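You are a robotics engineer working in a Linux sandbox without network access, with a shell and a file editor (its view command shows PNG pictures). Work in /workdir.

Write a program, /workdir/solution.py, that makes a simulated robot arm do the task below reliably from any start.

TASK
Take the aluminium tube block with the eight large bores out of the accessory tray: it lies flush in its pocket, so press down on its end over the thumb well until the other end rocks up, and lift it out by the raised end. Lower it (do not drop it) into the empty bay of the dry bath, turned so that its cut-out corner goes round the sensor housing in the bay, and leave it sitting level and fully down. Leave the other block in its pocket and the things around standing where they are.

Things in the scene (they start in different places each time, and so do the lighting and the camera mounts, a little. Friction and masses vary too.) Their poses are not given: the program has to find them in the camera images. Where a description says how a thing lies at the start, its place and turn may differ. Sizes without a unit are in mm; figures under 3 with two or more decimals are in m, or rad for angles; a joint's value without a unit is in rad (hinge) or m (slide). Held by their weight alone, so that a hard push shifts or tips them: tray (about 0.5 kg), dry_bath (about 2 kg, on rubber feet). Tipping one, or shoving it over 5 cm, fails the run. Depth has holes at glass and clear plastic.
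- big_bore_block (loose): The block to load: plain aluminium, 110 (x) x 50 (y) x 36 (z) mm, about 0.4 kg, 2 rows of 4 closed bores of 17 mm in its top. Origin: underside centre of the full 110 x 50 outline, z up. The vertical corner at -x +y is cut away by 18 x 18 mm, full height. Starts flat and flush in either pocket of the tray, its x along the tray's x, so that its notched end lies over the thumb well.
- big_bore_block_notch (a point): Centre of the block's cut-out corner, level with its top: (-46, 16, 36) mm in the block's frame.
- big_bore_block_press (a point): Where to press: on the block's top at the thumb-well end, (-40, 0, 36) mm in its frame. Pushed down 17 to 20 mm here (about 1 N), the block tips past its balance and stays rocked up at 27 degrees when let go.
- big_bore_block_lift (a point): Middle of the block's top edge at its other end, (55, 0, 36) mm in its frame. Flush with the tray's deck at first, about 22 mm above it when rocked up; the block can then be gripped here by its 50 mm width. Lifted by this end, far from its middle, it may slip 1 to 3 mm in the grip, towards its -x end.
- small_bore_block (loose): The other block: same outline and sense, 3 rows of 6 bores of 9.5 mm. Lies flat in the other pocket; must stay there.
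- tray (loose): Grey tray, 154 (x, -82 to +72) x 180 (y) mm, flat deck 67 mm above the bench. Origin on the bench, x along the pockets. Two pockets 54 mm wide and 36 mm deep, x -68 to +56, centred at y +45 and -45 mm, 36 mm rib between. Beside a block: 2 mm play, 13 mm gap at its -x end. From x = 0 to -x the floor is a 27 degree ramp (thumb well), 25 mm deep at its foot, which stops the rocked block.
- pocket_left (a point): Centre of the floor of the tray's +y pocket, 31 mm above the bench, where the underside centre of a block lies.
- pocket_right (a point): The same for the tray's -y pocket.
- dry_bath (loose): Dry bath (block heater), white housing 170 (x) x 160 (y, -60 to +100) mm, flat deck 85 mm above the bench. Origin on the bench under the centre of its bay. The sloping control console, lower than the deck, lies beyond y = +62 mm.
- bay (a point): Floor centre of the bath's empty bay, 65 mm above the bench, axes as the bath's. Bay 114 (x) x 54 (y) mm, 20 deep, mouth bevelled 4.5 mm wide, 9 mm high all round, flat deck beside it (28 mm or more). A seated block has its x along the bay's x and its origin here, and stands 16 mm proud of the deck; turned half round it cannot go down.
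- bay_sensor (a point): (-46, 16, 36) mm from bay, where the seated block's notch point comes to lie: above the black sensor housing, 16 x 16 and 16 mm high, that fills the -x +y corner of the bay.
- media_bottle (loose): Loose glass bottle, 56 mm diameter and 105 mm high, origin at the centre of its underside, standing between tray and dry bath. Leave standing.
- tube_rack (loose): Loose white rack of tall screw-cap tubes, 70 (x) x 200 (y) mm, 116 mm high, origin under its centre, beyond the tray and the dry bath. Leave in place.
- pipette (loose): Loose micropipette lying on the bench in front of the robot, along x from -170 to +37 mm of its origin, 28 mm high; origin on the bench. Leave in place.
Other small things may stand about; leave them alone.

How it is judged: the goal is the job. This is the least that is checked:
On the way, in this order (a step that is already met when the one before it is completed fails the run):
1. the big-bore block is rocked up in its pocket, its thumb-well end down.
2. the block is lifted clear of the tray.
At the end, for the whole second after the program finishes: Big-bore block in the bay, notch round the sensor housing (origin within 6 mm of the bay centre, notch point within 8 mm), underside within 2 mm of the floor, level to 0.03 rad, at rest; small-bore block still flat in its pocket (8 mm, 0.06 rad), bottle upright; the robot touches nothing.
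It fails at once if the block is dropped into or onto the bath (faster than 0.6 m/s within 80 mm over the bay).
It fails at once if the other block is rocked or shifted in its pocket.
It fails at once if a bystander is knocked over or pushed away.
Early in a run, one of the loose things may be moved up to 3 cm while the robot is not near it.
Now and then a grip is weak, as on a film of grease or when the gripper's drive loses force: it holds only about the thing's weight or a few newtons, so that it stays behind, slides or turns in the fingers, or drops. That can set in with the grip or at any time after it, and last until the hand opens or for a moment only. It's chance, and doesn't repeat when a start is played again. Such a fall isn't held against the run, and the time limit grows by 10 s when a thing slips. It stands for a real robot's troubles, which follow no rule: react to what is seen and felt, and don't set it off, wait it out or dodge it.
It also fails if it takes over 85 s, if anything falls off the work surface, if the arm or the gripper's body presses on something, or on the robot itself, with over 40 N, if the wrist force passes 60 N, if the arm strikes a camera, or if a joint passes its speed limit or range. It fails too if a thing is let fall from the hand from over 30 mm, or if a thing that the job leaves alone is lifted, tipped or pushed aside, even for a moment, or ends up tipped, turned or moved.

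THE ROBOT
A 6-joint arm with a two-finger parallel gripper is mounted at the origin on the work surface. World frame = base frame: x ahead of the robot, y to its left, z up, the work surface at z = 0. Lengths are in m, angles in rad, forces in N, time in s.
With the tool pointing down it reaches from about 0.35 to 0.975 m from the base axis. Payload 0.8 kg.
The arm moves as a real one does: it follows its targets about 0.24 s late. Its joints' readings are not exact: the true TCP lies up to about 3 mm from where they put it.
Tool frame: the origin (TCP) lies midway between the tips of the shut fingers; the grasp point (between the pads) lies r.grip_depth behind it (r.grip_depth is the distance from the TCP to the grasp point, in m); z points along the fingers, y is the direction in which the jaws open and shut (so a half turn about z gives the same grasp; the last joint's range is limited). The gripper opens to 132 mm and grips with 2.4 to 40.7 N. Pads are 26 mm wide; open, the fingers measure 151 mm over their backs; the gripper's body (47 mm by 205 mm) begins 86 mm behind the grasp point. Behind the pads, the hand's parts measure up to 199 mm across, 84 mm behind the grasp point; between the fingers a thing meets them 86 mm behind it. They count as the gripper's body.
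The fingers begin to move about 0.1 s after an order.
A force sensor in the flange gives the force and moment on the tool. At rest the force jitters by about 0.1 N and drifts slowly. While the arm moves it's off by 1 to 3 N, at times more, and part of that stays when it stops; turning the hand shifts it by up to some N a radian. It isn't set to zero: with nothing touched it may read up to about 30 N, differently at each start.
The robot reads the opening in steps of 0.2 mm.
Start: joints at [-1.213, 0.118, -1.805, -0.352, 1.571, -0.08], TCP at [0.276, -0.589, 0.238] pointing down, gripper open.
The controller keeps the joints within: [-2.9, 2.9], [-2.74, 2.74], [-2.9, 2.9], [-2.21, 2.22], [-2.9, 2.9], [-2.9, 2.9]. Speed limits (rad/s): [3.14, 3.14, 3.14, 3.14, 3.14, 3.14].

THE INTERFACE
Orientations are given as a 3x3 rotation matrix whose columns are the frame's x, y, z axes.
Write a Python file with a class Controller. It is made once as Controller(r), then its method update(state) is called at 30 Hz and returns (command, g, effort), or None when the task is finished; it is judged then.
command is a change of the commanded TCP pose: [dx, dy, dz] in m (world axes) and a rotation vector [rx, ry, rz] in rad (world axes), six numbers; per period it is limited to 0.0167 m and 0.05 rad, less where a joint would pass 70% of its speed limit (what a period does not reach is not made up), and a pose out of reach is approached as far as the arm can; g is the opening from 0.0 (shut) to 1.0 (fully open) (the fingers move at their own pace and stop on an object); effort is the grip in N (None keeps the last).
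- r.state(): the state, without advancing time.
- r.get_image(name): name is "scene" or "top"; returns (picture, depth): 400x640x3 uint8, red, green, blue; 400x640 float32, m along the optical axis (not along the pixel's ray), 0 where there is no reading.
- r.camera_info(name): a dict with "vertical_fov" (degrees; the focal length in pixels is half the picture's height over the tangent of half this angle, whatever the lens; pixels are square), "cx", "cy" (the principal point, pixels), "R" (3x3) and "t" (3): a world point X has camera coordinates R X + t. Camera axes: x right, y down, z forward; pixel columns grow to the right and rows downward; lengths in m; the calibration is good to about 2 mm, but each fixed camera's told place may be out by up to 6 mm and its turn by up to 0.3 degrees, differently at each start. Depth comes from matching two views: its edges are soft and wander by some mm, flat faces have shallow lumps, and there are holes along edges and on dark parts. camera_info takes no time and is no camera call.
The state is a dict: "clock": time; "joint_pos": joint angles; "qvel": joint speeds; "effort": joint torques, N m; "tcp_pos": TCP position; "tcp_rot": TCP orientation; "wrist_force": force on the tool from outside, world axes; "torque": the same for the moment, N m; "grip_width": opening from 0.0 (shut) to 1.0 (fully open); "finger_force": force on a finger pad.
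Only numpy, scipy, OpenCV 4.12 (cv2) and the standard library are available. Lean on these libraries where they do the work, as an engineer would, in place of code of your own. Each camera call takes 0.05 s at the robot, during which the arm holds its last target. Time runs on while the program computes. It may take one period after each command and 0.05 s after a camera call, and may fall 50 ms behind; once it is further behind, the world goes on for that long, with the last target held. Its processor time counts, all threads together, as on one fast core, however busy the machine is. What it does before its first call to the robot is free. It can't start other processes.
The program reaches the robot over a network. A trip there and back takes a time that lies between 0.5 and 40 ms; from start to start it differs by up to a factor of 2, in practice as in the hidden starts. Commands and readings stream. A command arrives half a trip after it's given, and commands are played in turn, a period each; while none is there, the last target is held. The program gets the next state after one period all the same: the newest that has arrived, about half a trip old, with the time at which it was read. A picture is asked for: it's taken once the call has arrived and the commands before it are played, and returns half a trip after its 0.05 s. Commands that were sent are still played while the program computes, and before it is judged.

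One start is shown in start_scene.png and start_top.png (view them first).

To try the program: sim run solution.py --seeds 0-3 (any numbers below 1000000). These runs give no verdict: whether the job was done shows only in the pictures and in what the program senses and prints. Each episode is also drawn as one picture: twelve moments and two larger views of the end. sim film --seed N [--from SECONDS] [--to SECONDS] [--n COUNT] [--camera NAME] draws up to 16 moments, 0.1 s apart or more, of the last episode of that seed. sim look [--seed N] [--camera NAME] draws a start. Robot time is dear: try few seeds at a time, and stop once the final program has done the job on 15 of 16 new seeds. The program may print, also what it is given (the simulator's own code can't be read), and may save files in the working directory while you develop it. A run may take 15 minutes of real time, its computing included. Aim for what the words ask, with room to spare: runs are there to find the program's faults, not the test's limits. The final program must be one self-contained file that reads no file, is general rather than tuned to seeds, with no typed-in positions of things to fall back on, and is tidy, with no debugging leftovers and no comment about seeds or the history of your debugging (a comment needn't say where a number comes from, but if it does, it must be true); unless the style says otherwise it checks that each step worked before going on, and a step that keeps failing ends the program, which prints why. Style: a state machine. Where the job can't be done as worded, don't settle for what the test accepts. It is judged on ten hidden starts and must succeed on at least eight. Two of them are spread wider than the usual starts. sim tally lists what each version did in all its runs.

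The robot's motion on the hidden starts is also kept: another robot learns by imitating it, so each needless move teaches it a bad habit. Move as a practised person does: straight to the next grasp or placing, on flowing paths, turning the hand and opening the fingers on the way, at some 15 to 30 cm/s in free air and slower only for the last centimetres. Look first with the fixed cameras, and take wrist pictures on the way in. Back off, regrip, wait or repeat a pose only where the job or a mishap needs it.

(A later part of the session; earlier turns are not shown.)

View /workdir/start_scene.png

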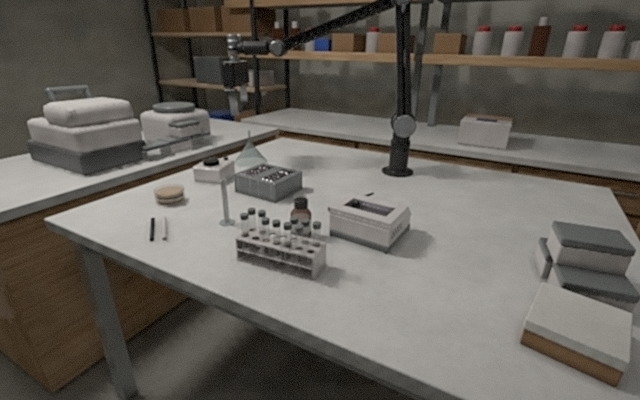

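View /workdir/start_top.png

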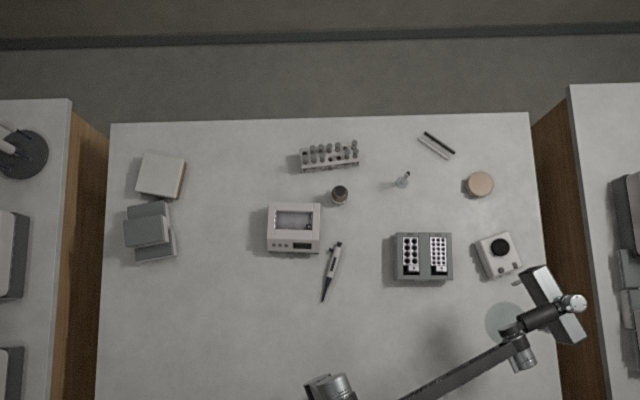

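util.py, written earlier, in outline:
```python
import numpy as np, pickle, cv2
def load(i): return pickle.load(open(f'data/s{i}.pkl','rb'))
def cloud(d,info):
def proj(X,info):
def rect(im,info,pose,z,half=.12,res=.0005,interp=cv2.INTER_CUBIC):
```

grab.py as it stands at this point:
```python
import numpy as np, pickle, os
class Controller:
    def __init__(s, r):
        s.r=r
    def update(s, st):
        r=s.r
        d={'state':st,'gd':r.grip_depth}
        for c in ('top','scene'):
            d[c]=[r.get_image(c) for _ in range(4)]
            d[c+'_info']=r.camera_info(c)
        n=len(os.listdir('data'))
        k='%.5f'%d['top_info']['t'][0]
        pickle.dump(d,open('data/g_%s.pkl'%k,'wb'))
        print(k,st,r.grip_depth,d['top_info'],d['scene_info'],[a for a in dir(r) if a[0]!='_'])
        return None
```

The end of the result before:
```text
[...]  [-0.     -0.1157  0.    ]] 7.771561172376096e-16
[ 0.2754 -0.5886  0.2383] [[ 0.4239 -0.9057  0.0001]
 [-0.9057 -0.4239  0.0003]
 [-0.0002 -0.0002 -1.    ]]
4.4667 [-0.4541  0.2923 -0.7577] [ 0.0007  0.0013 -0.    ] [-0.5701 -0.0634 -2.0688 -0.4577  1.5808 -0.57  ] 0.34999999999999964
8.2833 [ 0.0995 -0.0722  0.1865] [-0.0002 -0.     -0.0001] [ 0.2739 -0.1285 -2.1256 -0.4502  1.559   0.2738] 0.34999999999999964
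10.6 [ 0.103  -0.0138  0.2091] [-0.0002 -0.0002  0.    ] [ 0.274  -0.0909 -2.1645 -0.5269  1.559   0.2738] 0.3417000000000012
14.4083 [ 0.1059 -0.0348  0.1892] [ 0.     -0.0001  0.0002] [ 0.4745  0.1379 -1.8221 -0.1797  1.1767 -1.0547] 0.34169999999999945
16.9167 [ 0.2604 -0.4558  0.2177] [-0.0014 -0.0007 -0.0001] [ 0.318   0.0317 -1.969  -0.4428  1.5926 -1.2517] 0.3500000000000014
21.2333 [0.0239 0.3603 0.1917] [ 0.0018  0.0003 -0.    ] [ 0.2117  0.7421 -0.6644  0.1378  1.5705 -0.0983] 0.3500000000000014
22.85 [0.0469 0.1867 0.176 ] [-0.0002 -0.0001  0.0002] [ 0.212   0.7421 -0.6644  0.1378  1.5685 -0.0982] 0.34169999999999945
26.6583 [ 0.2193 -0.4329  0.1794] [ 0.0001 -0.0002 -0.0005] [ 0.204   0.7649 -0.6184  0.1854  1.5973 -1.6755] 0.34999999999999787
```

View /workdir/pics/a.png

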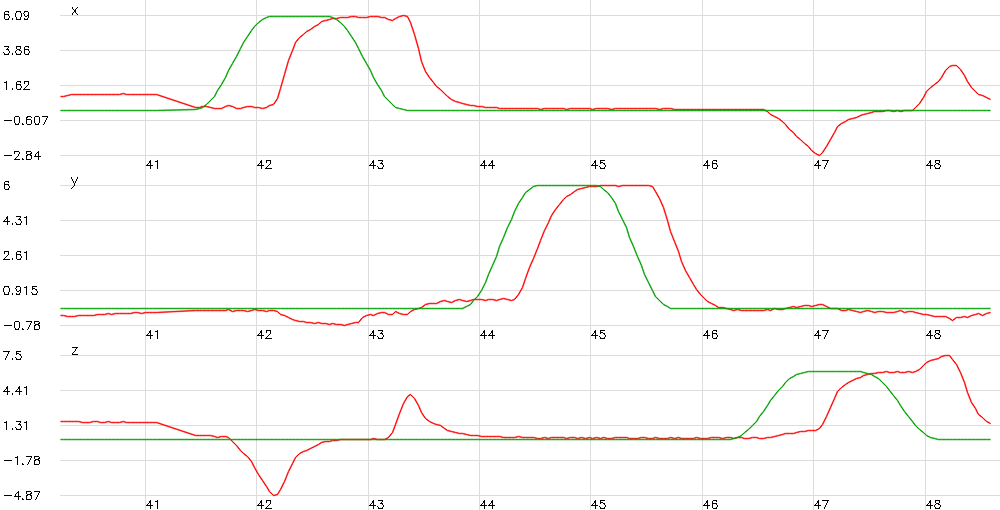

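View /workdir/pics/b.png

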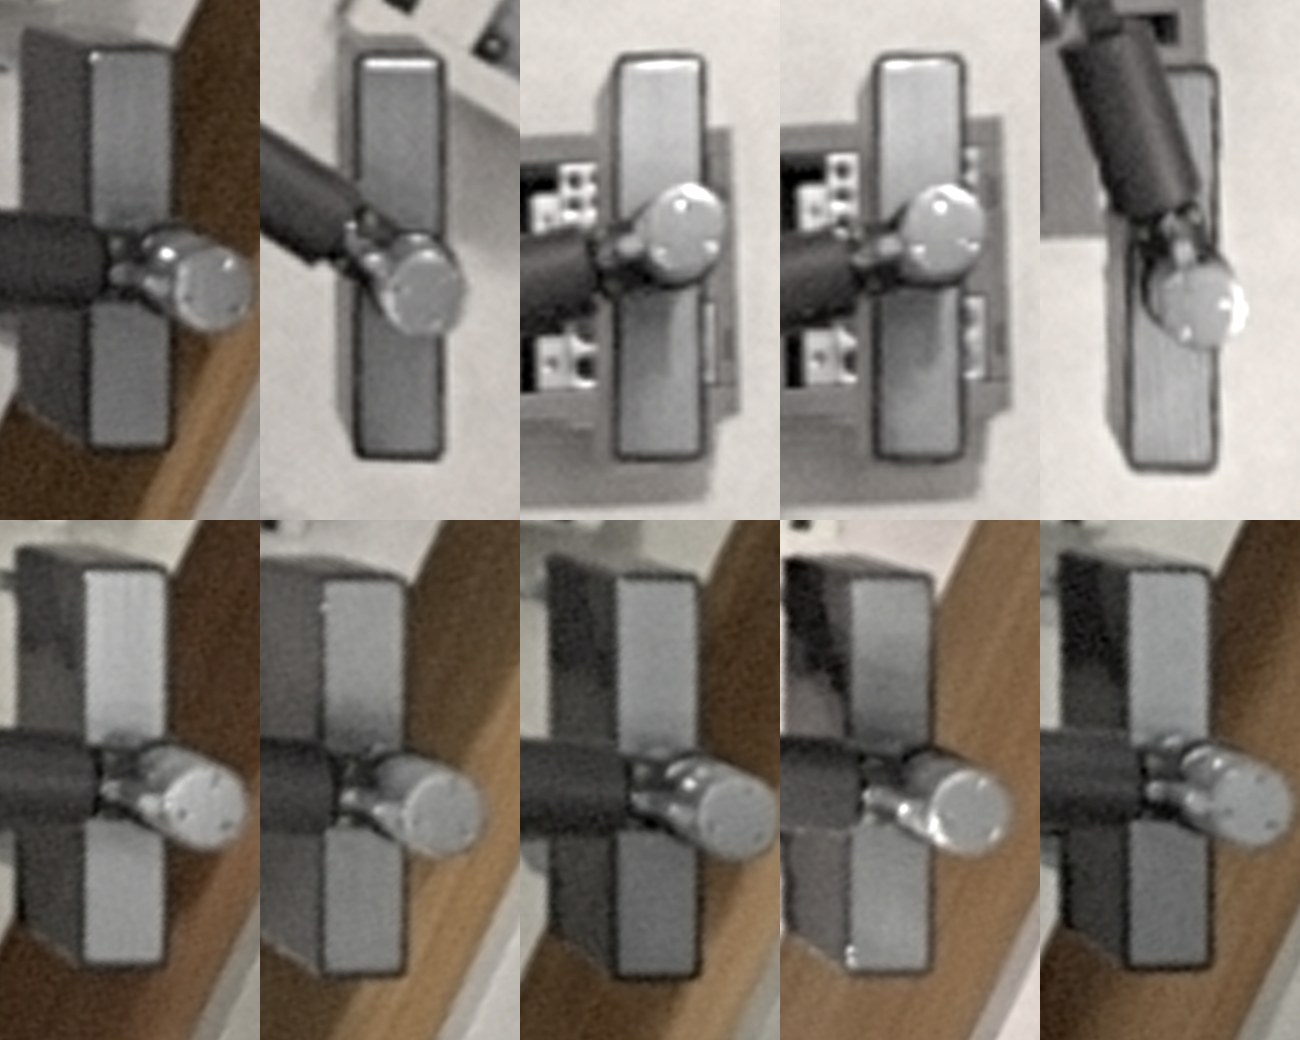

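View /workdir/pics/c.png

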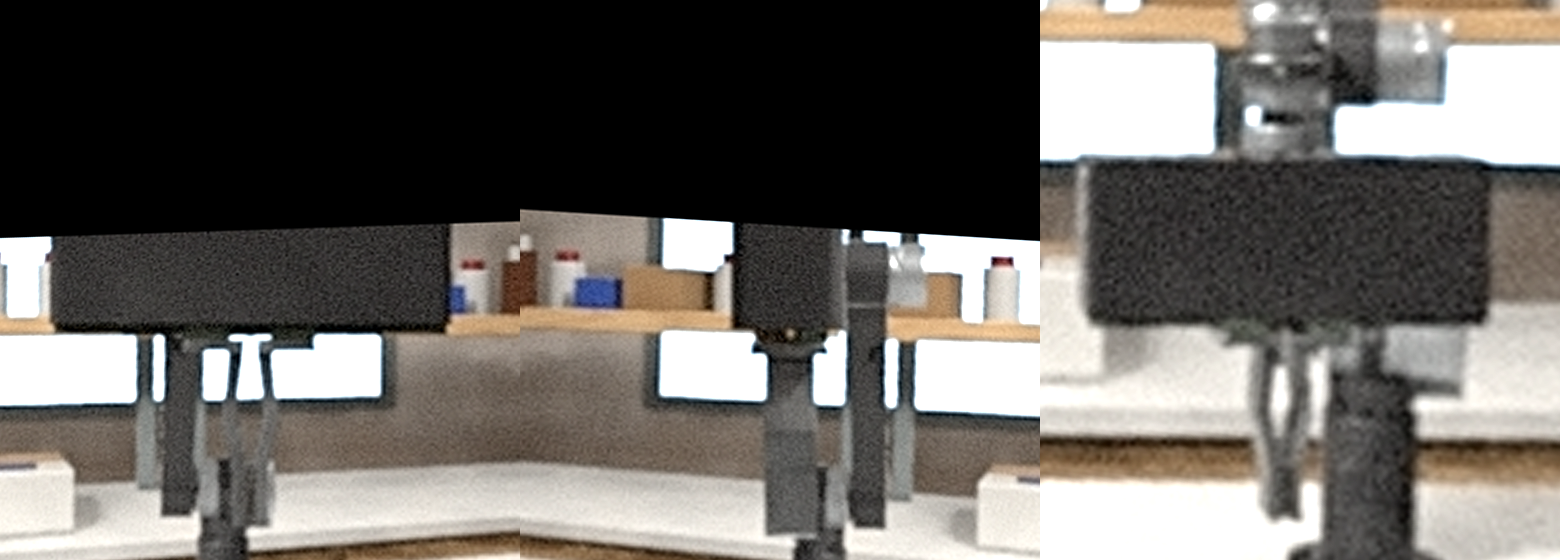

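```bash
cd /workdir; cat > kin.py <<'E'
import numpy as np
from scipy.spatial.transform import Rotation as Ro
AX=np.array([[0,0,1],[0,1,0],[0,-1,0],[0,1,0],[0,0,1],[0,-1,0.]])
LK=np.array([[0,.052,.2073],[0,0,.4255],[0,0,.4642],[0,0,.1622],[0,0,0],[0,-.2314,0]])
RT=np.array([[0,-1,0],[0,0,-1],[1,0,0.]])
def fk(q):
    M=np.eye(3);p=np.zeros(3);o=[];a=[]
    for Rj,ax,l in zip(Ro.from_rotvec(AX*np.array(q)[:,None]).as_matrix(),AX,LK):
        o.append(p);a.append(M@ax);M=M@Rj;p=p+M@l
    a=np.array(a);return p,M@RT,np.vstack([np.cross(a,p-np.array(o)).T,a.T])
def ik(p,R,q):
    for _ in range(4):
        pp,RR,J=fk(q); q=q+np.linalg.solve(J,np.r_[p-pp,Ro.from_matrix(R@RR.T).as_rotvec()])
    return q
Q0=np.array([-1.213, 0.118, -1.805, -0.352, 1.571, -0.08])
E
cat > t4.py <<'E'
from util import *
from kin import *
np.set_printoptions(precision=4,suppress=True,linewidth=160)
log,pics=pickle.load(open('data/ident.pkl','rb'))
G=lambda k:np.array([l[k] for l in log]); t=G('clock')
p0,R0,_=fk(Q0)
cp=G('cp')-G('cp')[0]+p0; cR=G('cR')@G('cR')[0].T@R0;q=G('joint_pos')
print(max(np.linalg.norm(fk(l['joint_pos'])[0]-l['tcp_pos']) for l in log))
qc=np.array([ik(a,b,c) for a,b,c in zip(cp,cR,q)])
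for j in range(6):
    res=[]
    for D in np.arange(.2,.36,.01):
        qd=np.interp(t-D,t,qc[:,j]); m=abs(G('qvel')[:,j])>.06
        res.append((np.median(abs(qd-q[:,j])[m]),D))
    print(j,min(res))
qd=np.array([np.interp(t-.28,t,qc[:,j]) for j in range(6)]).T
v=np.gradient(qd,t,axis=0)
pn=[]
for j in range(5): pn.append(('q%d err mrad, cmd vel (clipped)'%(j+1),np.c_[(q-qd)[:,j]*1e3,np.clip(v[:,j]*200,-3,3)]))
pn+=[('eff%d'%(j+1),G('effort')[:,j]) for j in (0,1,2)]
plot('pics/a.png',t,pn,W=1900,H=180)
E
python3 t4.py
```

View /workdir/pics/a.png

```text
0.0002430635703449792
0 (np.float64(0.0018245970725852753), np.float64(0.2900000000000001))
1 (np.float64(0.0015945596028283243), np.float64(0.2800000000000001))
2 (np.float64(0.0033678899053941613), np.float64(0.2900000000000001))
3 (np.float64(0.002929361013946717), np.float64(0.2900000000000001))
4 (np.float64(0.004580180835424663), np.float64(0.2900000000000001))
5 (np.float64(0.004229921131725212), np.float64(0.2800000000000001))
```

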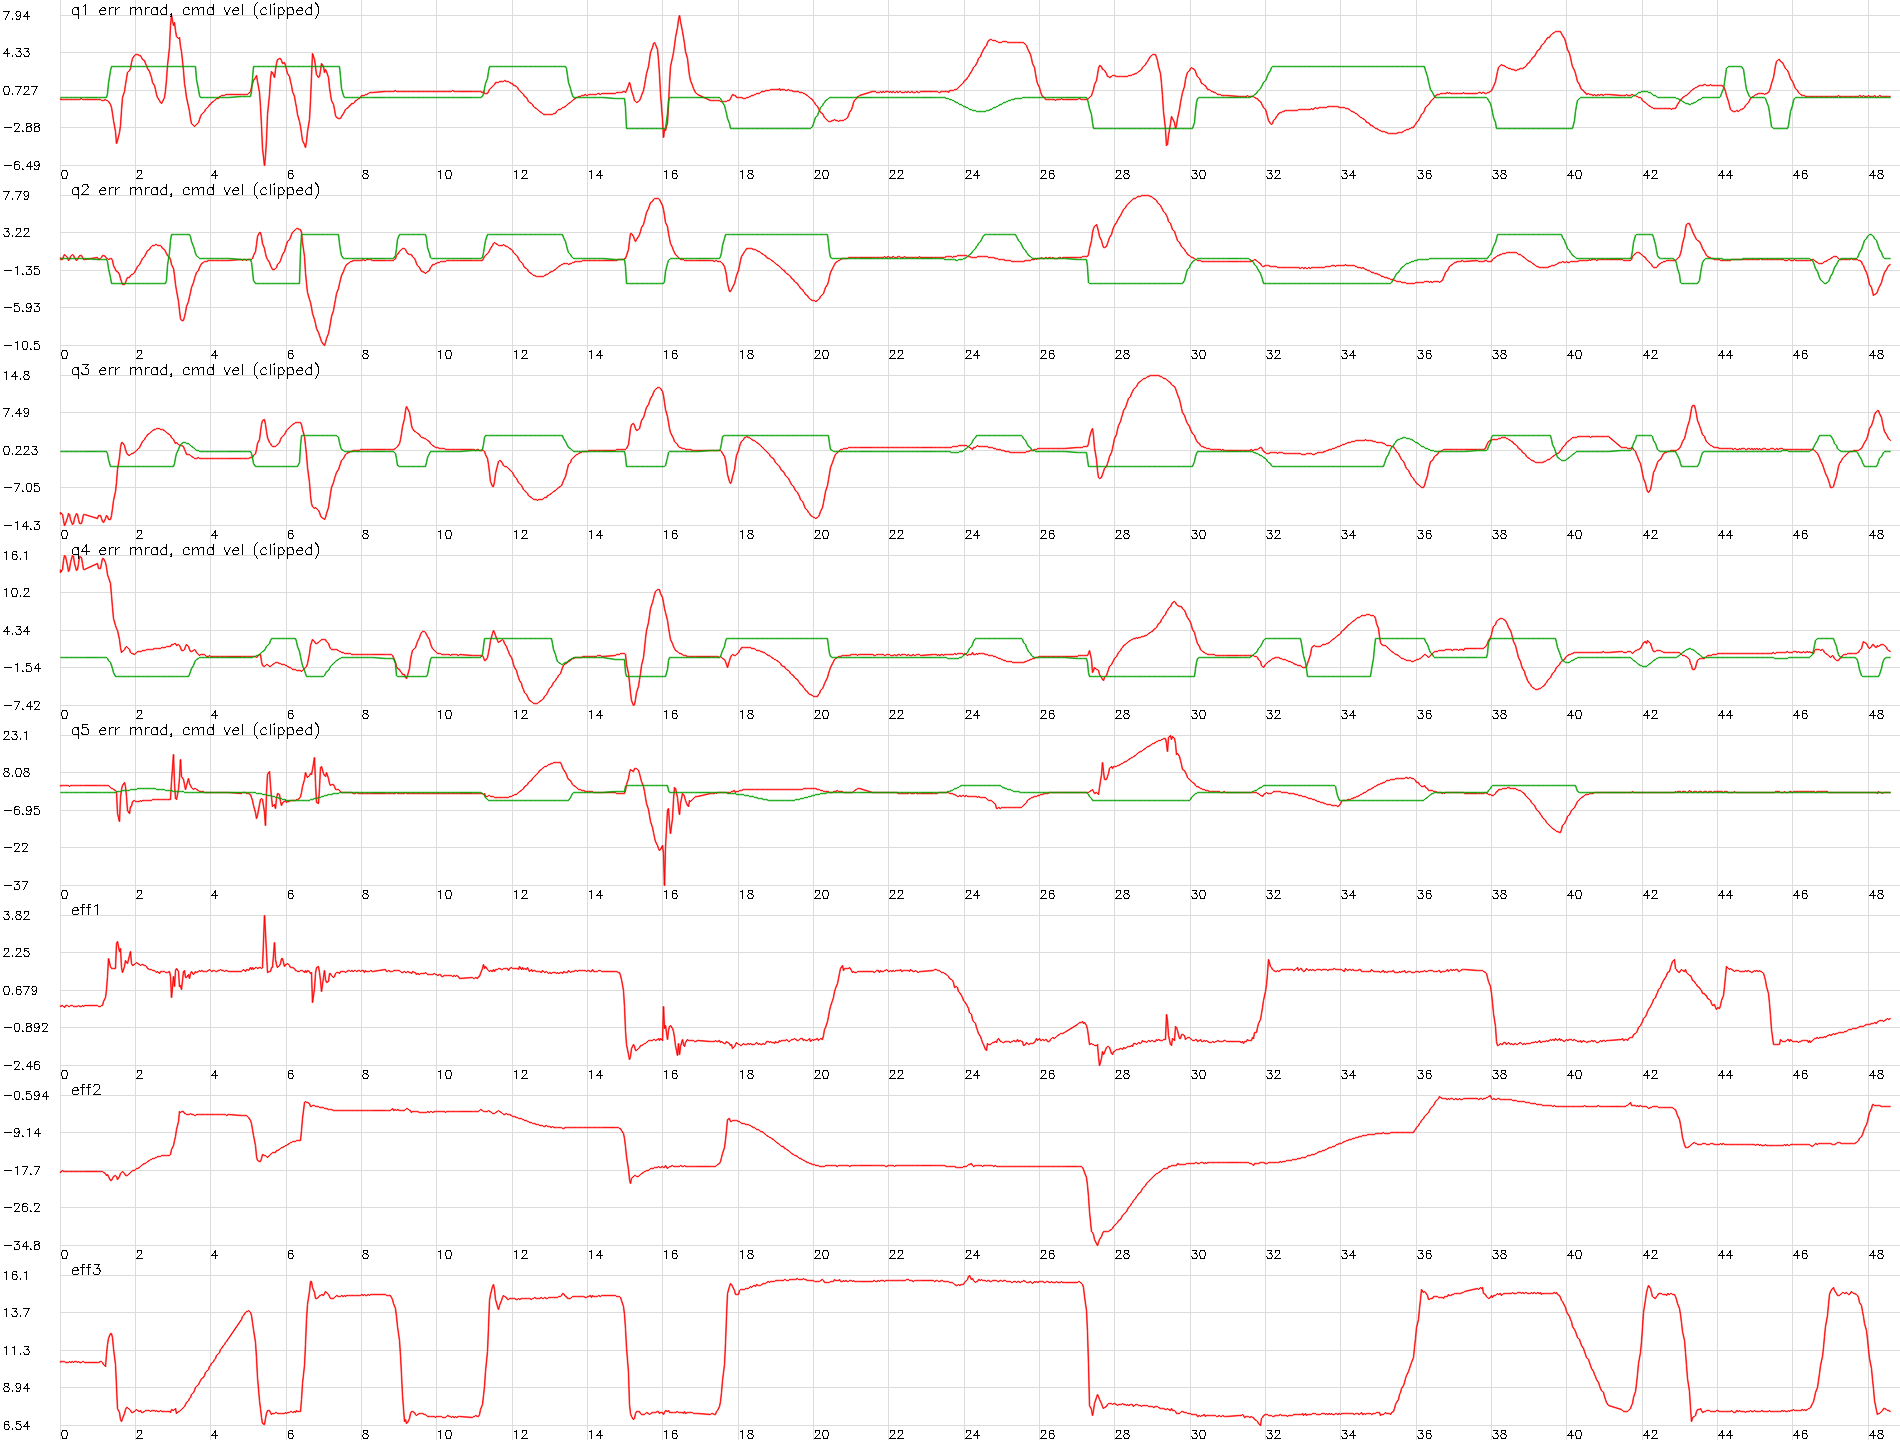

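```bash
cd /workdir; cat > t5.py <<'E'
exec(open('t4.py').read().split('for j in range(6):')[0])
from scipy.optimize import least_squares
from scipy.signal import lfilter
tt=np.arange(0,t[-1],.002)
def model(x,j):
    u=np.interp(tt-x[0],t,qc[:,j])-qc[0,j]
    for tau in x[1:]:
        a=np.exp(-.002/abs(tau)); u=lfilter([1-a],[1,-a],u)
    return np.interp(t,tt,u)+qc[0,j]
for j in range(6):
    r=least_squares(lambda x:(model(x,j)-q[:,j])[t>2],[.1,.12,.03],loss='soft_l1',f_scale=.001); print(j,r.x,r.fun.std())
    e=model(r.x,j)-q[:,j]
E
python3 t5.py
cat > t6.py <<'E'
from util import *
B={0:(652,-86,105),1:(588,297,86),2:(626,-160,58),3:(573,244,65),4:(596,-298,68),5:(509,172,59),6:(513,-116,79),7:(587,176,113)}
np.set_printoptions(linewidth=200,suppress=True)
print(np.arange(-70,110,8))
for i,(x,y,a) in B.items():
    d=load(i);P=np.vstack([cloud(k[1],d['top_info'])[k[1]>0] for k in d['top']])*1e3
    z0=np.median(P[(abs(P[:,2])<20)&(abs(P[:,1])<500),2]);a=np.radians(a)
    u=(P[:,:2]-[x,y])@np.array([[np.cos(a),-np.sin(a)],[np.sin(a),np.cos(a)]])+[0,20]
    print(np.round([np.median(P[(abs(u[:,0]-20)<30)&(abs(u[:,1]-k)<3),2])-z0 for k in range(-70,110,8)]))
    Q=np.vstack([cloud(k[1],d['scene_info'])[k[1]>0] for k in d['scene']])
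    m=(Q[:,0]>.45)&(Q[:,0]<1)&(abs(Q[:,1])<.5)&(Q[:,2]>.125); 
    if m.any(): print('  tall',Q[m][np.argmax(Q[m,2])],m.sum())
E
python3 t6.py
```

```text
0.0002430635703449792
0 [0.2523 0.0321 0.0005] 0.002048799119375145
1 [0.1802 0.1086 0.    ] 0.0018564724845733962
2 [0.1582 0.1347 0.0003] 0.00278151302544454
3 [0.1081 0.1362 0.0472] 0.0009502940302986134
4 [0.1191 0.1879 0.0001] 0.00310592116113955
5 [0.0989 0.0934 0.0934] 0.002184451236473611
[-70 -62 -54 -46 -38 -30 -22 -14  -6   2  10  18  26  34  42  50  58  66  74  82  90  98 106]
[26. 47. 66. 79. 82. 81. 77. 67. 65. 65. 67. 67. 68. 75. 82. 82. 83. 81. 75. 68. 59. 44. 14.]
[25. 48. 67. 81. 86. 83. 78. 68. 67. 66. 65. 67. 70. 79. 84. 85. 86. 84. 80. 73. 66. 56. 29.]
[36. 57. 70. 81. 85. 82. 72. 67. 67. 68. 68. 69. 71. 79. 83. 87. 87. 86. 82. 75. 67. 59. 38.]
[17. 52. 72. 80. 81. 77. 66. 62. 62. 63. 64. 65. 68. 76. 84. 84. 86. 84. 81. 74. 66. 55. 26.]
[41. 58. 74. 83. 86. 84. 76. 69. 66. 67. 67. 66. 67. 74. 81. 84. 86. 84. 80. 72. 63. 55. 31.]
  tall [0.82617067 0.06079332 0.12572614] 4
[ 9. 35. 66. 83. 85. 83. 77. 67. 63. 64. 65. 66. 67. 74. 83. 87. 86. 83. 78. 71. 62. 48. 13.]
  tall [ 0.70846434 -0.27853088  0.12770623] 7
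[13. 33. 62. 78. 85. 83. 77. 69. 68. 67. 66. 65. 66. 70. 79. 82. 82. 82. 80. 74. 66. 55. 27.]
[30. 51. 67. 80. 85. 85. 79. 71. 70. 70. 70. 68. 71. 77. 82. 82. 82. 80. 76. 70. 63. 52. 20.]
  tall [ 0.70248638 -0.27079434  0.12846661] 8
```

```bash
cd /workdir; mkdir -p src; cat > src/a_head.py <<'E'
"""Load the big-bore block from its tray into the dry bath.

The top camera finds the tray and the bath. Its calibration error is taken out
by sighting the hand above the tray and the carried block above the bay.
Heights are found by touch. The Controller at the end is the state machine.
"""
from collections import deque
from itertools import product

import cv2
import numpy as np
from scipy.interpolate import BSpline
from scipy.ndimage import gaussian_filter1d
from scipy.spatial import cKDTree
from scipy.spatial.transform import Rotation

cv2.setNumThreads(1)

MM = 1e-3
DT = 1 / 30
UP = np.array([0.0, 0.0, 1.0])

BLOCK = np.array([110, 50, 36]) * MM
TRAY_DECK, POCKET_FLOOR, POCKET_Y = 67 * MM, 31 * MM, 45 * MM
BATH_DECK, BAY_FLOOR = 85 * MM, 65 * MM
ROCK = np.radians(27)
MAX_OPENING = 132 * MM


# ---------------------------------------------------------------- geometry

def pose(position=(0, 0, 0), rotvec=(0, 0, 0)):
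    """A 4x4 transform."""
    T = np.eye(4)
    T[:3, :3] = cv2.Rodrigues(np.array(rotvec, float))[0]
    T[:3, 3] = position
    return T


def moved(T, offset):
    """T shifted along the world axes."""
    return pose(offset) @ T


def apply(T, points):
    return np.asarray(points) @ T[:3, :3].T + T[:3, 3]


def turn_between(A, B):
    """The rotation vector, in world axes, that turns A into B."""
    return Rotation.from_matrix(B[:3, :3] @ A[:3, :3].T).as_rotvec()


def yaw_of(T):
    return np.arctan2(T[1, 0], T[0, 0])


def box_corners(low, high):
    return np.array(list(product(*zip(low, high)))) * MM


inv = np.linalg.inv
norm = np.linalg.norm
DOWN = pose(rotvec=(np.pi, 0, 0))
BLOCK_CORNERS = box_corners((-55, -25, 0), (55, 25, 36))
BODY_CORNERS = box_corners((-24, -103, -180), (24, 103, -90))

START_JOINTS = np.array([-1.213, 0.118, -1.805, -0.352, 1.571, -0.08])
JOINT_RANGE = np.array([2.9, 2.74, 2.9, 2.21, 2.9, 2.9])
JOINT_AXES = np.array([[0, 0, 1], [0, 1, 0], [0, -1, 0], [0, 1, 0], [0, 0, 1], [0, -1, 0]])
LINKS = [pose(p) for p in ((0, 0.052, 0.2073), (0, 0, 0.4255), (0, 0, 0.4642),
                           (0, 0, 0.1622), (0, 0, 0), (0, -0.2314, 0))]
TOOL_MOUNT = np.array([[0, -1, 0, 0], [0, 0, -1, 0], [1, 0, 0, 0], [0, 0, 0, 1.0]])


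def forward(joints):
    """The TCP pose, and the joints' places and axes."""
    T, places, axes = np.eye(4), [], []
    for angle, axis, link in zip(joints, JOINT_AXES, LINKS):
        places.append(T[:3, 3])
        axes.append(T[:3, :3] @ axis)
        T = T @ pose(rotvec=axis * angle) @ link
    return T @ TOOL_MOUNT, np.array(places), np.array(axes)


def inverse(goal, joints, rounds=3):
    """The joint angles for a TCP pose near the one that `joints` give."""
    for _ in range(rounds):
        T, places, axes = forward(joints)
        J = np.vstack([np.cross(axes, T[:3, 3] - places).T, axes.T])
        error = np.r_[goal[:3, 3] - T[:3, 3], turn_between(T, goal)]
        joints = joints + np.linalg.solve(J.T @ J + 1e-5 * np.eye(6), J.T @ error)
    return joints


E
cat > src/b_vision.py <<'E'
# ------------------------------------------------------------------ vision

class Camera:
    """A fixed pinhole camera whose told place can be corrected."""

    def __init__(self, name, info):
        self.name = name
        self.focal = 200 / np.tan(np.radians(info["vertical_fov"]) / 2)
        self.centre = np.array([info["cx"], info["cy"]])
        self.R = np.array(info["R"])
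        self.place = -self.R.T @ np.array(info["t"])
        pixels = np.dstack(np.meshgrid(np.arange(640), np.arange(400)))
        rays = np.dstack([(pixels - self.centre) / self.focal, np.ones((400, 640))])
        self.rays = (rays @ self.R).astype(np.float32)

    def project(self, points):
        local = (points - self.place) @ self.R.T
        return local[..., :2] / local[..., 2:] * self.focal + self.centre


class View:
    """The mean of some frames of one camera, with the robot masked out."""

    def __init__(self, camera, frames, state):
        self.camera = camera
        self.depths = [depth for _, depth in frames]
        grey = sum(cv2.cvtColor(picture, cv2.COLOR_RGB2GRAY).astype(np.float32)
                   for picture, _ in frames)
        self.grey = cv2.GaussianBlur(grey / len(frames), (0, 0), 0.6)
        self.tcp, places, axes = forward(state["joint_pos"])
        self.clear = np.ones((400, 640), np.uint8)
        wrist_top = places[4] - 0.03 * self.tcp[:3, 2]
        for a, b, radius in ((places[0], places[1], 0.07), (places[1], places[2], 0.06),
                             (places[2], places[3], 0.03), (places[3], places[4], 0.028),
                             (places[3] - 0.06 * axes[3], places[3] + 0.01 * axes[3], 0.035),
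                             (wrist_top, apply(self.tcp, (0, 0, -0.18)), 0.028)):
            cube = box_corners((-1, -1, -1), (1, 1, 1)) / MM * radius * 0.85
            self.hide(np.vstack([a + cube, b + cube]))
        self.hide(apply(self.tcp, BODY_CORNERS))
        half = state["grip_width"] * MAX_OPENING / 2 / MM
        for side in (-1, 1):
            self.hide(apply(self.tcp, box_corners((-13, side * half, -90),
                                                  (13, side * (half + 12), 0))))
        self.clear = cv2.erode(self.clear, np.ones((3, 3), np.uint8))

    def hide(self, points):
        hull = cv2.convexHull(np.round(self.camera.project(points)).astype(np.int32))
        cv2.fillConvexPoly(self.clear, hull, 0)

    def sample(self, points):
        """Grey value and visibility at an (m, n, 3) array of world points."""
        pixels = self.camera.project(points).astype(np.float32)
        return (cv2.remap(self.grey, pixels, None, cv2.INTER_LINEAR),
                cv2.remap(self.clear, pixels, None, cv2.INTER_NEAREST))

    def cloud(self):
        """The world point of each pixel, and which of them lie over the work area."""
        count = sum((depth > 0).astype(np.float32) for depth in self.depths)
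        depth = sum(self.depths) / np.maximum(count, 1)
        points = self.camera.rays * depth[..., None] + self.camera.place.astype(np.float32)
        valid = ((count > 0) & (self.clear > 0) & (points[..., 0] > 0.15)
                 & (points[..., 0] < 1.0) & (np.abs(points[..., 1]) < 0.62))
        return points, valid

    def level(self):
        """Correct the camera's height so that the bench lies at z = 0."""
        points, valid = self.cloud()
        heights = points[::3, ::3, 2][valid[::3, ::3]]
        self.camera.place[2] -= np.median(heights[np.abs(heights) < 0.025])


def rectangle(x0, x1, y0, y1):
    return lambda x, y: np.minimum(np.minimum(x - x0, x1 - x), np.minimum(y - y0, y1 - y))


def discs(xs, ys, diameter):
    return lambda x, y: diameter / 2 - np.min(
        [np.hypot(x - a, y - b) for a, b in product(xs, ys)], axis=0)


class Pattern:
    """The look of a thing's top, as regions of even shade, for finding its pose.

    `regions` are (shape, usual shade), painted in turn; a shape gives the
    distance inside its outline. `used` is the shape that is compared with the
    picture and `height` gives z. All are in mm in the thing's frame.
    """

    def __init__(self, regions, used, height, step=2, on_robot=False):
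        x, y = np.meshgrid(np.arange(-110.0, 111), np.arange(-110.0, 111))
        layers = []
        for shape, _ in regions:
            cover = np.clip(shape(x, y) + 0.5, 0, 1)
            layers = [layer * (1 - cover) for layer in layers] + [cover]
        keep = (used(x, y) >= 0) & (x % step == 0) & (y % step == 0)
        self.layers = np.column_stack([cv2.GaussianBlur(layer, (0, 0), 2.2)[keep]
                                       for layer in layers])
        self.shades = self.layers @ [shade for _, shade in regions]
        self.points = np.dstack(np.broadcast_arrays(x, y, height(x, y)))[keep] * MM
        self.sparse = ((x % 4 == 0) & (y % 4 == 0))[keep] | on_robot
        self.on_robot = on_robot

    def sample(self, view, poses, points):
        poses = np.asarray(poses)
        grey, seen = view.sample(points @ poses[:, :3, :3].transpose(0, 2, 1)
                                 + poses[:, None, :3, 3])
        return grey, seen | self.on_robot

    def scores(self, view, poses):
        """The correlation with the picture at each pose; 0 where too little is seen."""
        grey, seen = self.sample(view, poses, self.points[self.sparse])
        shades = self.shades[self.sparse].astype(np.float32)
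        count = seen.sum(1, dtype=np.float32) + 1e-6
        grey = (grey - ((grey * seen).sum(1) / count)[:, None]) * seen
        spread = np.maximum(seen @ shades ** 2 - (seen @ shades) ** 2 / count, 0)
        score = grey @ shades / np.sqrt((grey ** 2).sum(1) * spread + 1e-6)
        return np.where(count > 0.25 * len(shades), score, 0)

    def search(self, view, guesses, reach, step=3 * MM):
        """The best pose on a level grid round any of the guesses."""
        ticks = np.arange(-reach, reach + step / 2, step)
        shifts = np.array(list(product(ticks, ticks)))
        poses = np.repeat(np.asarray(guesses), len(shifts), axis=0)
        poses[:, :2, 3] += np.tile(shifts, (len(guesses), 1))
        scores = [self.scores(view, poses[i:i + 64]) for i in range(0, len(poses), 64)]
        return poses[np.argmax(np.concatenate(scores))]

    def refine(self, view, T, turn=True):
        """Fit a level shift and a turn about the thing's z, the regions' shades being free."""
        def nudged(d):
            return moved(T, (d[0] * MM, d[1] * MM, 0)) @ pose(rotvec=(0, 0, 0.02 * d[2] * turn))

        weight = 1.0
        for _ in range(8):
            grey, seen = self.sample(
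                view, [T] + [nudged(d) for d in np.vstack([np.eye(3), -np.eye(3)])], self.points)
            A = np.hstack([(grey[4:] - grey[1:4]).T / 2, self.layers])
            weighted = A.T * (weight * seen[0])
            fit = np.linalg.solve(weighted @ A + 1e-3 * np.eye(A.shape[1]), weighted @ grey[0])
            weight = 1 / (1 + ((grey[0] - A @ fit) / 15) ** 2)
            T = nudged(np.clip(fit[:3], -1.5, 1.5))
            if np.abs(fit[:3]).max() < 0.04:
                break
        return T, float(self.scores(view, [T])[0])

    def find(self, view, guesses, reach, step=3 * MM, turn=True):
        return self.refine(view, self.search(view, guesses, reach, step), turn)


EVERYWHERE = rectangle(-200, 200, -200, 200)


def block_regions(y, big):
    bores = (discs(np.linspace(-24, 42, 4), (y - 12, y + 12), 17) if big else
             discs(np.linspace(-28, 47, 6), (y - 15.5, y, y + 15.5), 9.5))
    outline = rectangle(-55, 55, y - 25, y + 25)
    notch = rectangle(-80, -37, y + 7, y + 50)
    return [(lambda u, v: np.minimum(outline(u, v), -notch(u, v)), 1.0), (bores, 0.2),
            (discs([-46], [y - 9], 5), 0.4)]


def tray_pattern(side):
    """The tray with the big-bore block in its +y (side 1) or -y (side -1) pocket."""
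    regions = [(EVERYWHERE, 0.6)]
    for y in (45, -45):
        regions += [(rectangle(-68, 56, y - 27, y + 27), 0.4),
                    (rectangle(-68, -37, y - 27, y + 27), 0.1)]
        regions += block_regions(y, y * side > 0)
    return Pattern(regions, rectangle(-76, 64, -82, 82), lambda x, y: 67)


def bath_pattern():
    def bevel(sign_x, sign_y):
        def shape(x, y):
            out = np.abs(x) - 57, np.abs(y) - 27
            own, other = (sign_x * x - 57, out[1]) if sign_x else (sign_y * y - 27, out[0])
            return np.minimum(4.5 - own, own - other)
        return shape

    regions = [(EVERYWHERE, 1.0), (rectangle(-200, 200, 62, 200), 0.9),
               (rectangle(-62, -2, 74, 94), 0.25), (discs((19, 39, 59), [84], 10), 0.55)]
    regions += [(bevel(*side), 0.6) for side in ((1, 0), (-1, 0), (0, 1), (0, -1))]
    regions += [(rectangle(-55, 55, -25, 25), 0.65), (rectangle(-50, 50, -20, 20), 0.75),
                (rectangle(-57, -41, 11, 27), 0.25), (discs([-49], [19], 6), 0.7)]
    return Pattern(regions, rectangle(-74, 74, -46, 98),
                   lambda x, y: 85 - 0.8 * np.maximum(y - 62, 0))


def hand_pattern():
    """The light plate with its dark rim on top of the gripper's body."""
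    plate = rectangle(-19.5, 19.5, -98, 98)
    regions = [(EVERYWHERE, 0.4), (rectangle(0, 200, -200, 200), 0.4),
               (rectangle(-200, 200, 98, 200), 0.4), (rectangle(-200, 200, -200, -98), 0.4)]
    regions += [(rectangle(-19.5, 19.5, a, b), 1.0) for a, b in
                ((-98, -70), (-70, 0), (0, 70), (70, 98))]
    return Pattern(regions,
                   lambda x, y: np.minimum(3.6 - np.abs(plate(x, y) - 1.5), np.abs(y) - 50),
                   lambda x, y: -180, step=1, on_robot=True)


TRAY_LOOKS = {side: tray_pattern(side) for side in (1, -1)}
BATH_LOOK = bath_pattern()
HAND_LOOK = hand_pattern()
BLOCK_LOOK = Pattern([(EVERYWHERE, 0.7)] + block_regions(0, True),
                     lambda x, y: block_regions(0, True)[0][0](x, y) - 1, lambda x, y: 36)


def box_shaped_things(view):
    """Rough poses, up to quarter turns, of the things about the size of tray or bath."""
    points, valid = view.cloud()
    raised = (valid & (points[..., 2] > 0.04) & (points[..., 2] < 0.1)).astype(np.uint8)
    raised = cv2.morphologyEx(raised, cv2.MORPH_CLOSE, np.ones((3, 3), np.uint8))
    outlines, _ = cv2.findContours(raised, cv2.RETR_EXTERNAL, cv2.CHAIN_APPROX_SIMPLE)
    cv2.drawContours(raised, outlines, -1, 1, cv2.FILLED)
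    cores = cv2.distanceTransform(raised, cv2.DIST_L2, 5) > 18
    count, labels = cv2.connectedComponents(cores.astype(np.uint8))
    for label in range(1, count):
        core = labels == label
        distance = cv2.distanceTransform((~core).astype(np.uint8), cv2.DIST_L2, 5)
        top = points[(distance < 25) & (raised > 0) & valid]
        centre, size, angle = cv2.minAreaRect(np.ascontiguousarray(top[:, :2]))
        yield pose((*centre, 0), UP * np.radians(angle))


def find_thing(view, things, look, centre):
    """The best (pose, score) of a look whose thing has the middle of its outline at `centre`."""
    def turned(T, angles):
        return [T @ pose(rotvec=UP * angle) @ inv(pose(centre)) for angle in angles]

    angles = [quarter * np.pi / 2 + slack for quarter in range(4) for slack in (-0.1, 0, 0.1)]
    rough = look.search(view, [T for thing in things for T in turned(thing, angles)],
                        8 * MM, 4 * MM)
    return look.refine(view, rough)


E
cat src/a_head.py src/b_vision.py > vis.py
cat > t7.py <<'E'
import os; os.environ['OPENBLAS_NUM_THREADS']='1'
import util,time
from vis import *
np.set_printoptions(precision=1,suppress=True,linewidth=160)
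acc={'t1':[],'t-1':[],'b':[]}
def ortho(v,T,h):
    x,y=np.meshgrid(np.arange(-110,110.1,.5),np.arange(110,-110.1,-.5))
    g=v.sample(apply(T,np.dstack([x,y,h(x,y)+0*x])*MM))[0]; return g/np.percentile(g,90)*220
for i in range(8):
    d=util.load(i);c=Camera('top',d['top_info']);t0=time.time();v=View(c,d['top'][:2],d['state']);v.level()
    th=list(box_shaped_things(v));t1=time.time()
    r={s:find_thing(v,th,TRAY_LOOKS[s],(-.005,0,0)) for s in (1,-1)};s=max(r,key=lambda s:r[s][1]);T=r[s][0]
    B,sb=find_thing(v,th,BATH_LOOK,(0,.02,0));t2=time.time()
    H,sh=HAND_LOOK.find(v,[v.tcp],.016,.002,False);t3=time.time()
    K,sk=BLOCK_LOOK.refine(v,T@pose((0,s*.045,.031)));K=inv(T)@K
    print(i,len(th),s,'%.2f %.2f bath %.2f hand %.2f blk %.2f'%(r[s][1],r[-s][1],sb,sh,sk),T[:2,3]*1e3,'%.1f'%np.degrees(yaw_of(T)),B[:2,3]*1e3,'%.1f'%np.degrees(yaw_of(B)),(H-v.tcp)[:2,3]*1e3,K[:2,3]*1e3,'%.1f'%np.degrees(yaw_of(K)),'t %.2f %.2f %.2f'%(t1-t0,t2-t1,t3-t2))
    v.grey=np.mean([f[0] for f in d['top']],(0,3)).astype(np.float32)
    acc['t%d'%s].append(ortho(v,T,lambda x,y:67));acc['b'].append(ortho(v,B,lambda x,y:85-.8*np.maximum(y-62,0)))
o=[]
for k,a in acc.items():
    if k=='t-1': continue
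    im=cv2.cvtColor(cv2.resize(np.clip(np.mean(a,0),0,255).astype(np.uint8),None,fx=2,fy=2),cv2.COLOR_GRAY2BGR)
    P=lambda x,y:(int((x+110)*4+1),int((110-y)*4+1))
    for x0,x1,y0,y1 in ([(-85,85,-60,62),(-61.5,61.5,-31.5,31.5),(-57,-41,11,27),(-62,-2,74,94)] if k=='b' else [(-82,72,-90,90),(-68,56,18,72),(-68,56,-72,-18)]): cv2.rectangle(im,P(x0,y0),P(x1,y1),(0,0,255))
    for x,y in ([(19,84),(39,84),(59,84),(-49,19)] if k=='b' else list(product(np.linspace(-24,42,4),(33,57)))+list(product(np.linspace(-28,47,6),(-60.5,-45,-29.5)))+[(-46,36),(-46,-54)]): cv2.circle(im,P(x,y),3,(0,0,255))
    o.append(im)
cv2.imwrite('pics/a.png',np.hstack(o))
E
python3 t7.py
```

View /workdir/pics/a.png

```text
0 3 1 0.92 0.54 bath 0.90 hand 0.84 blk 0.92 [561.2 157.9] -25.2 [664.2 -80.7] 104.8 [4.2 1.5] [ 0.4 44.9] 0.7 t 0.04 0.37 0.05
1 3 -1 0.94 0.52 bath 0.81 hand 0.82 blk 0.93 [ 406.8 -210. ] 11.9 [602.2 293.1] 83.4 [-4.5  7.8] [  0.6 -45.1] -0.4 t 0.03 0.35 0.05
2 3 -1 0.92 0.49 bath 0.91 hand 0.83 blk 0.93 [532.  228.6] 2.2 [ 639.6 -167.9] 58.9 [ 4.  -2.4] [  0.2 -45. ] -0.2 t 0.03 0.34 0.05
3 3 1 0.89 0.47 bath 0.77 hand 0.63 blk 0.92 [ 565.1 -175.9] -2.3 [585.2 229.3] 66.1 [ 1.7 -2. ] [ 0.1 44.9] 0.2 t 0.03 0.33 0.04
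4 3 -1 0.90 0.52 bath 0.71 hand 0.83 blk 0.91 [567.2 156.5] -13.9 [ 612.1 -298.2] 67.6 [-2.4  5.9] [  0.3 -45.1] -0.6 t 0.03 0.34 0.04
5 3 1 0.94 0.53 bath 0.88 hand 0.96 blk 0.93 [ 431.  -269.4] -2.8 [521.9 159.2] 57.8 [-2.1  0.9] [ 0.1 45. ] 0.1 t 0.03 0.35 0.04
6 3 -1 0.90 0.51 bath 0.84 hand 0.82 blk 0.91 [529.7 217.4] 18.4 [ 526.9 -115.7] 77.8 [ 0.  -3.8] [  0.6 -44.7] -1.0 t 0.03 0.34 0.04
7 3 1 0.95 0.56 bath 0.68 hand 0.62 blk 0.95 [472.6 -99.1] -2.4 [598.9 179.4] 112.1 [ 4.2 -4. ] [ 0.3 45. ] 0.0 t 0.03 0.35 0.05
```

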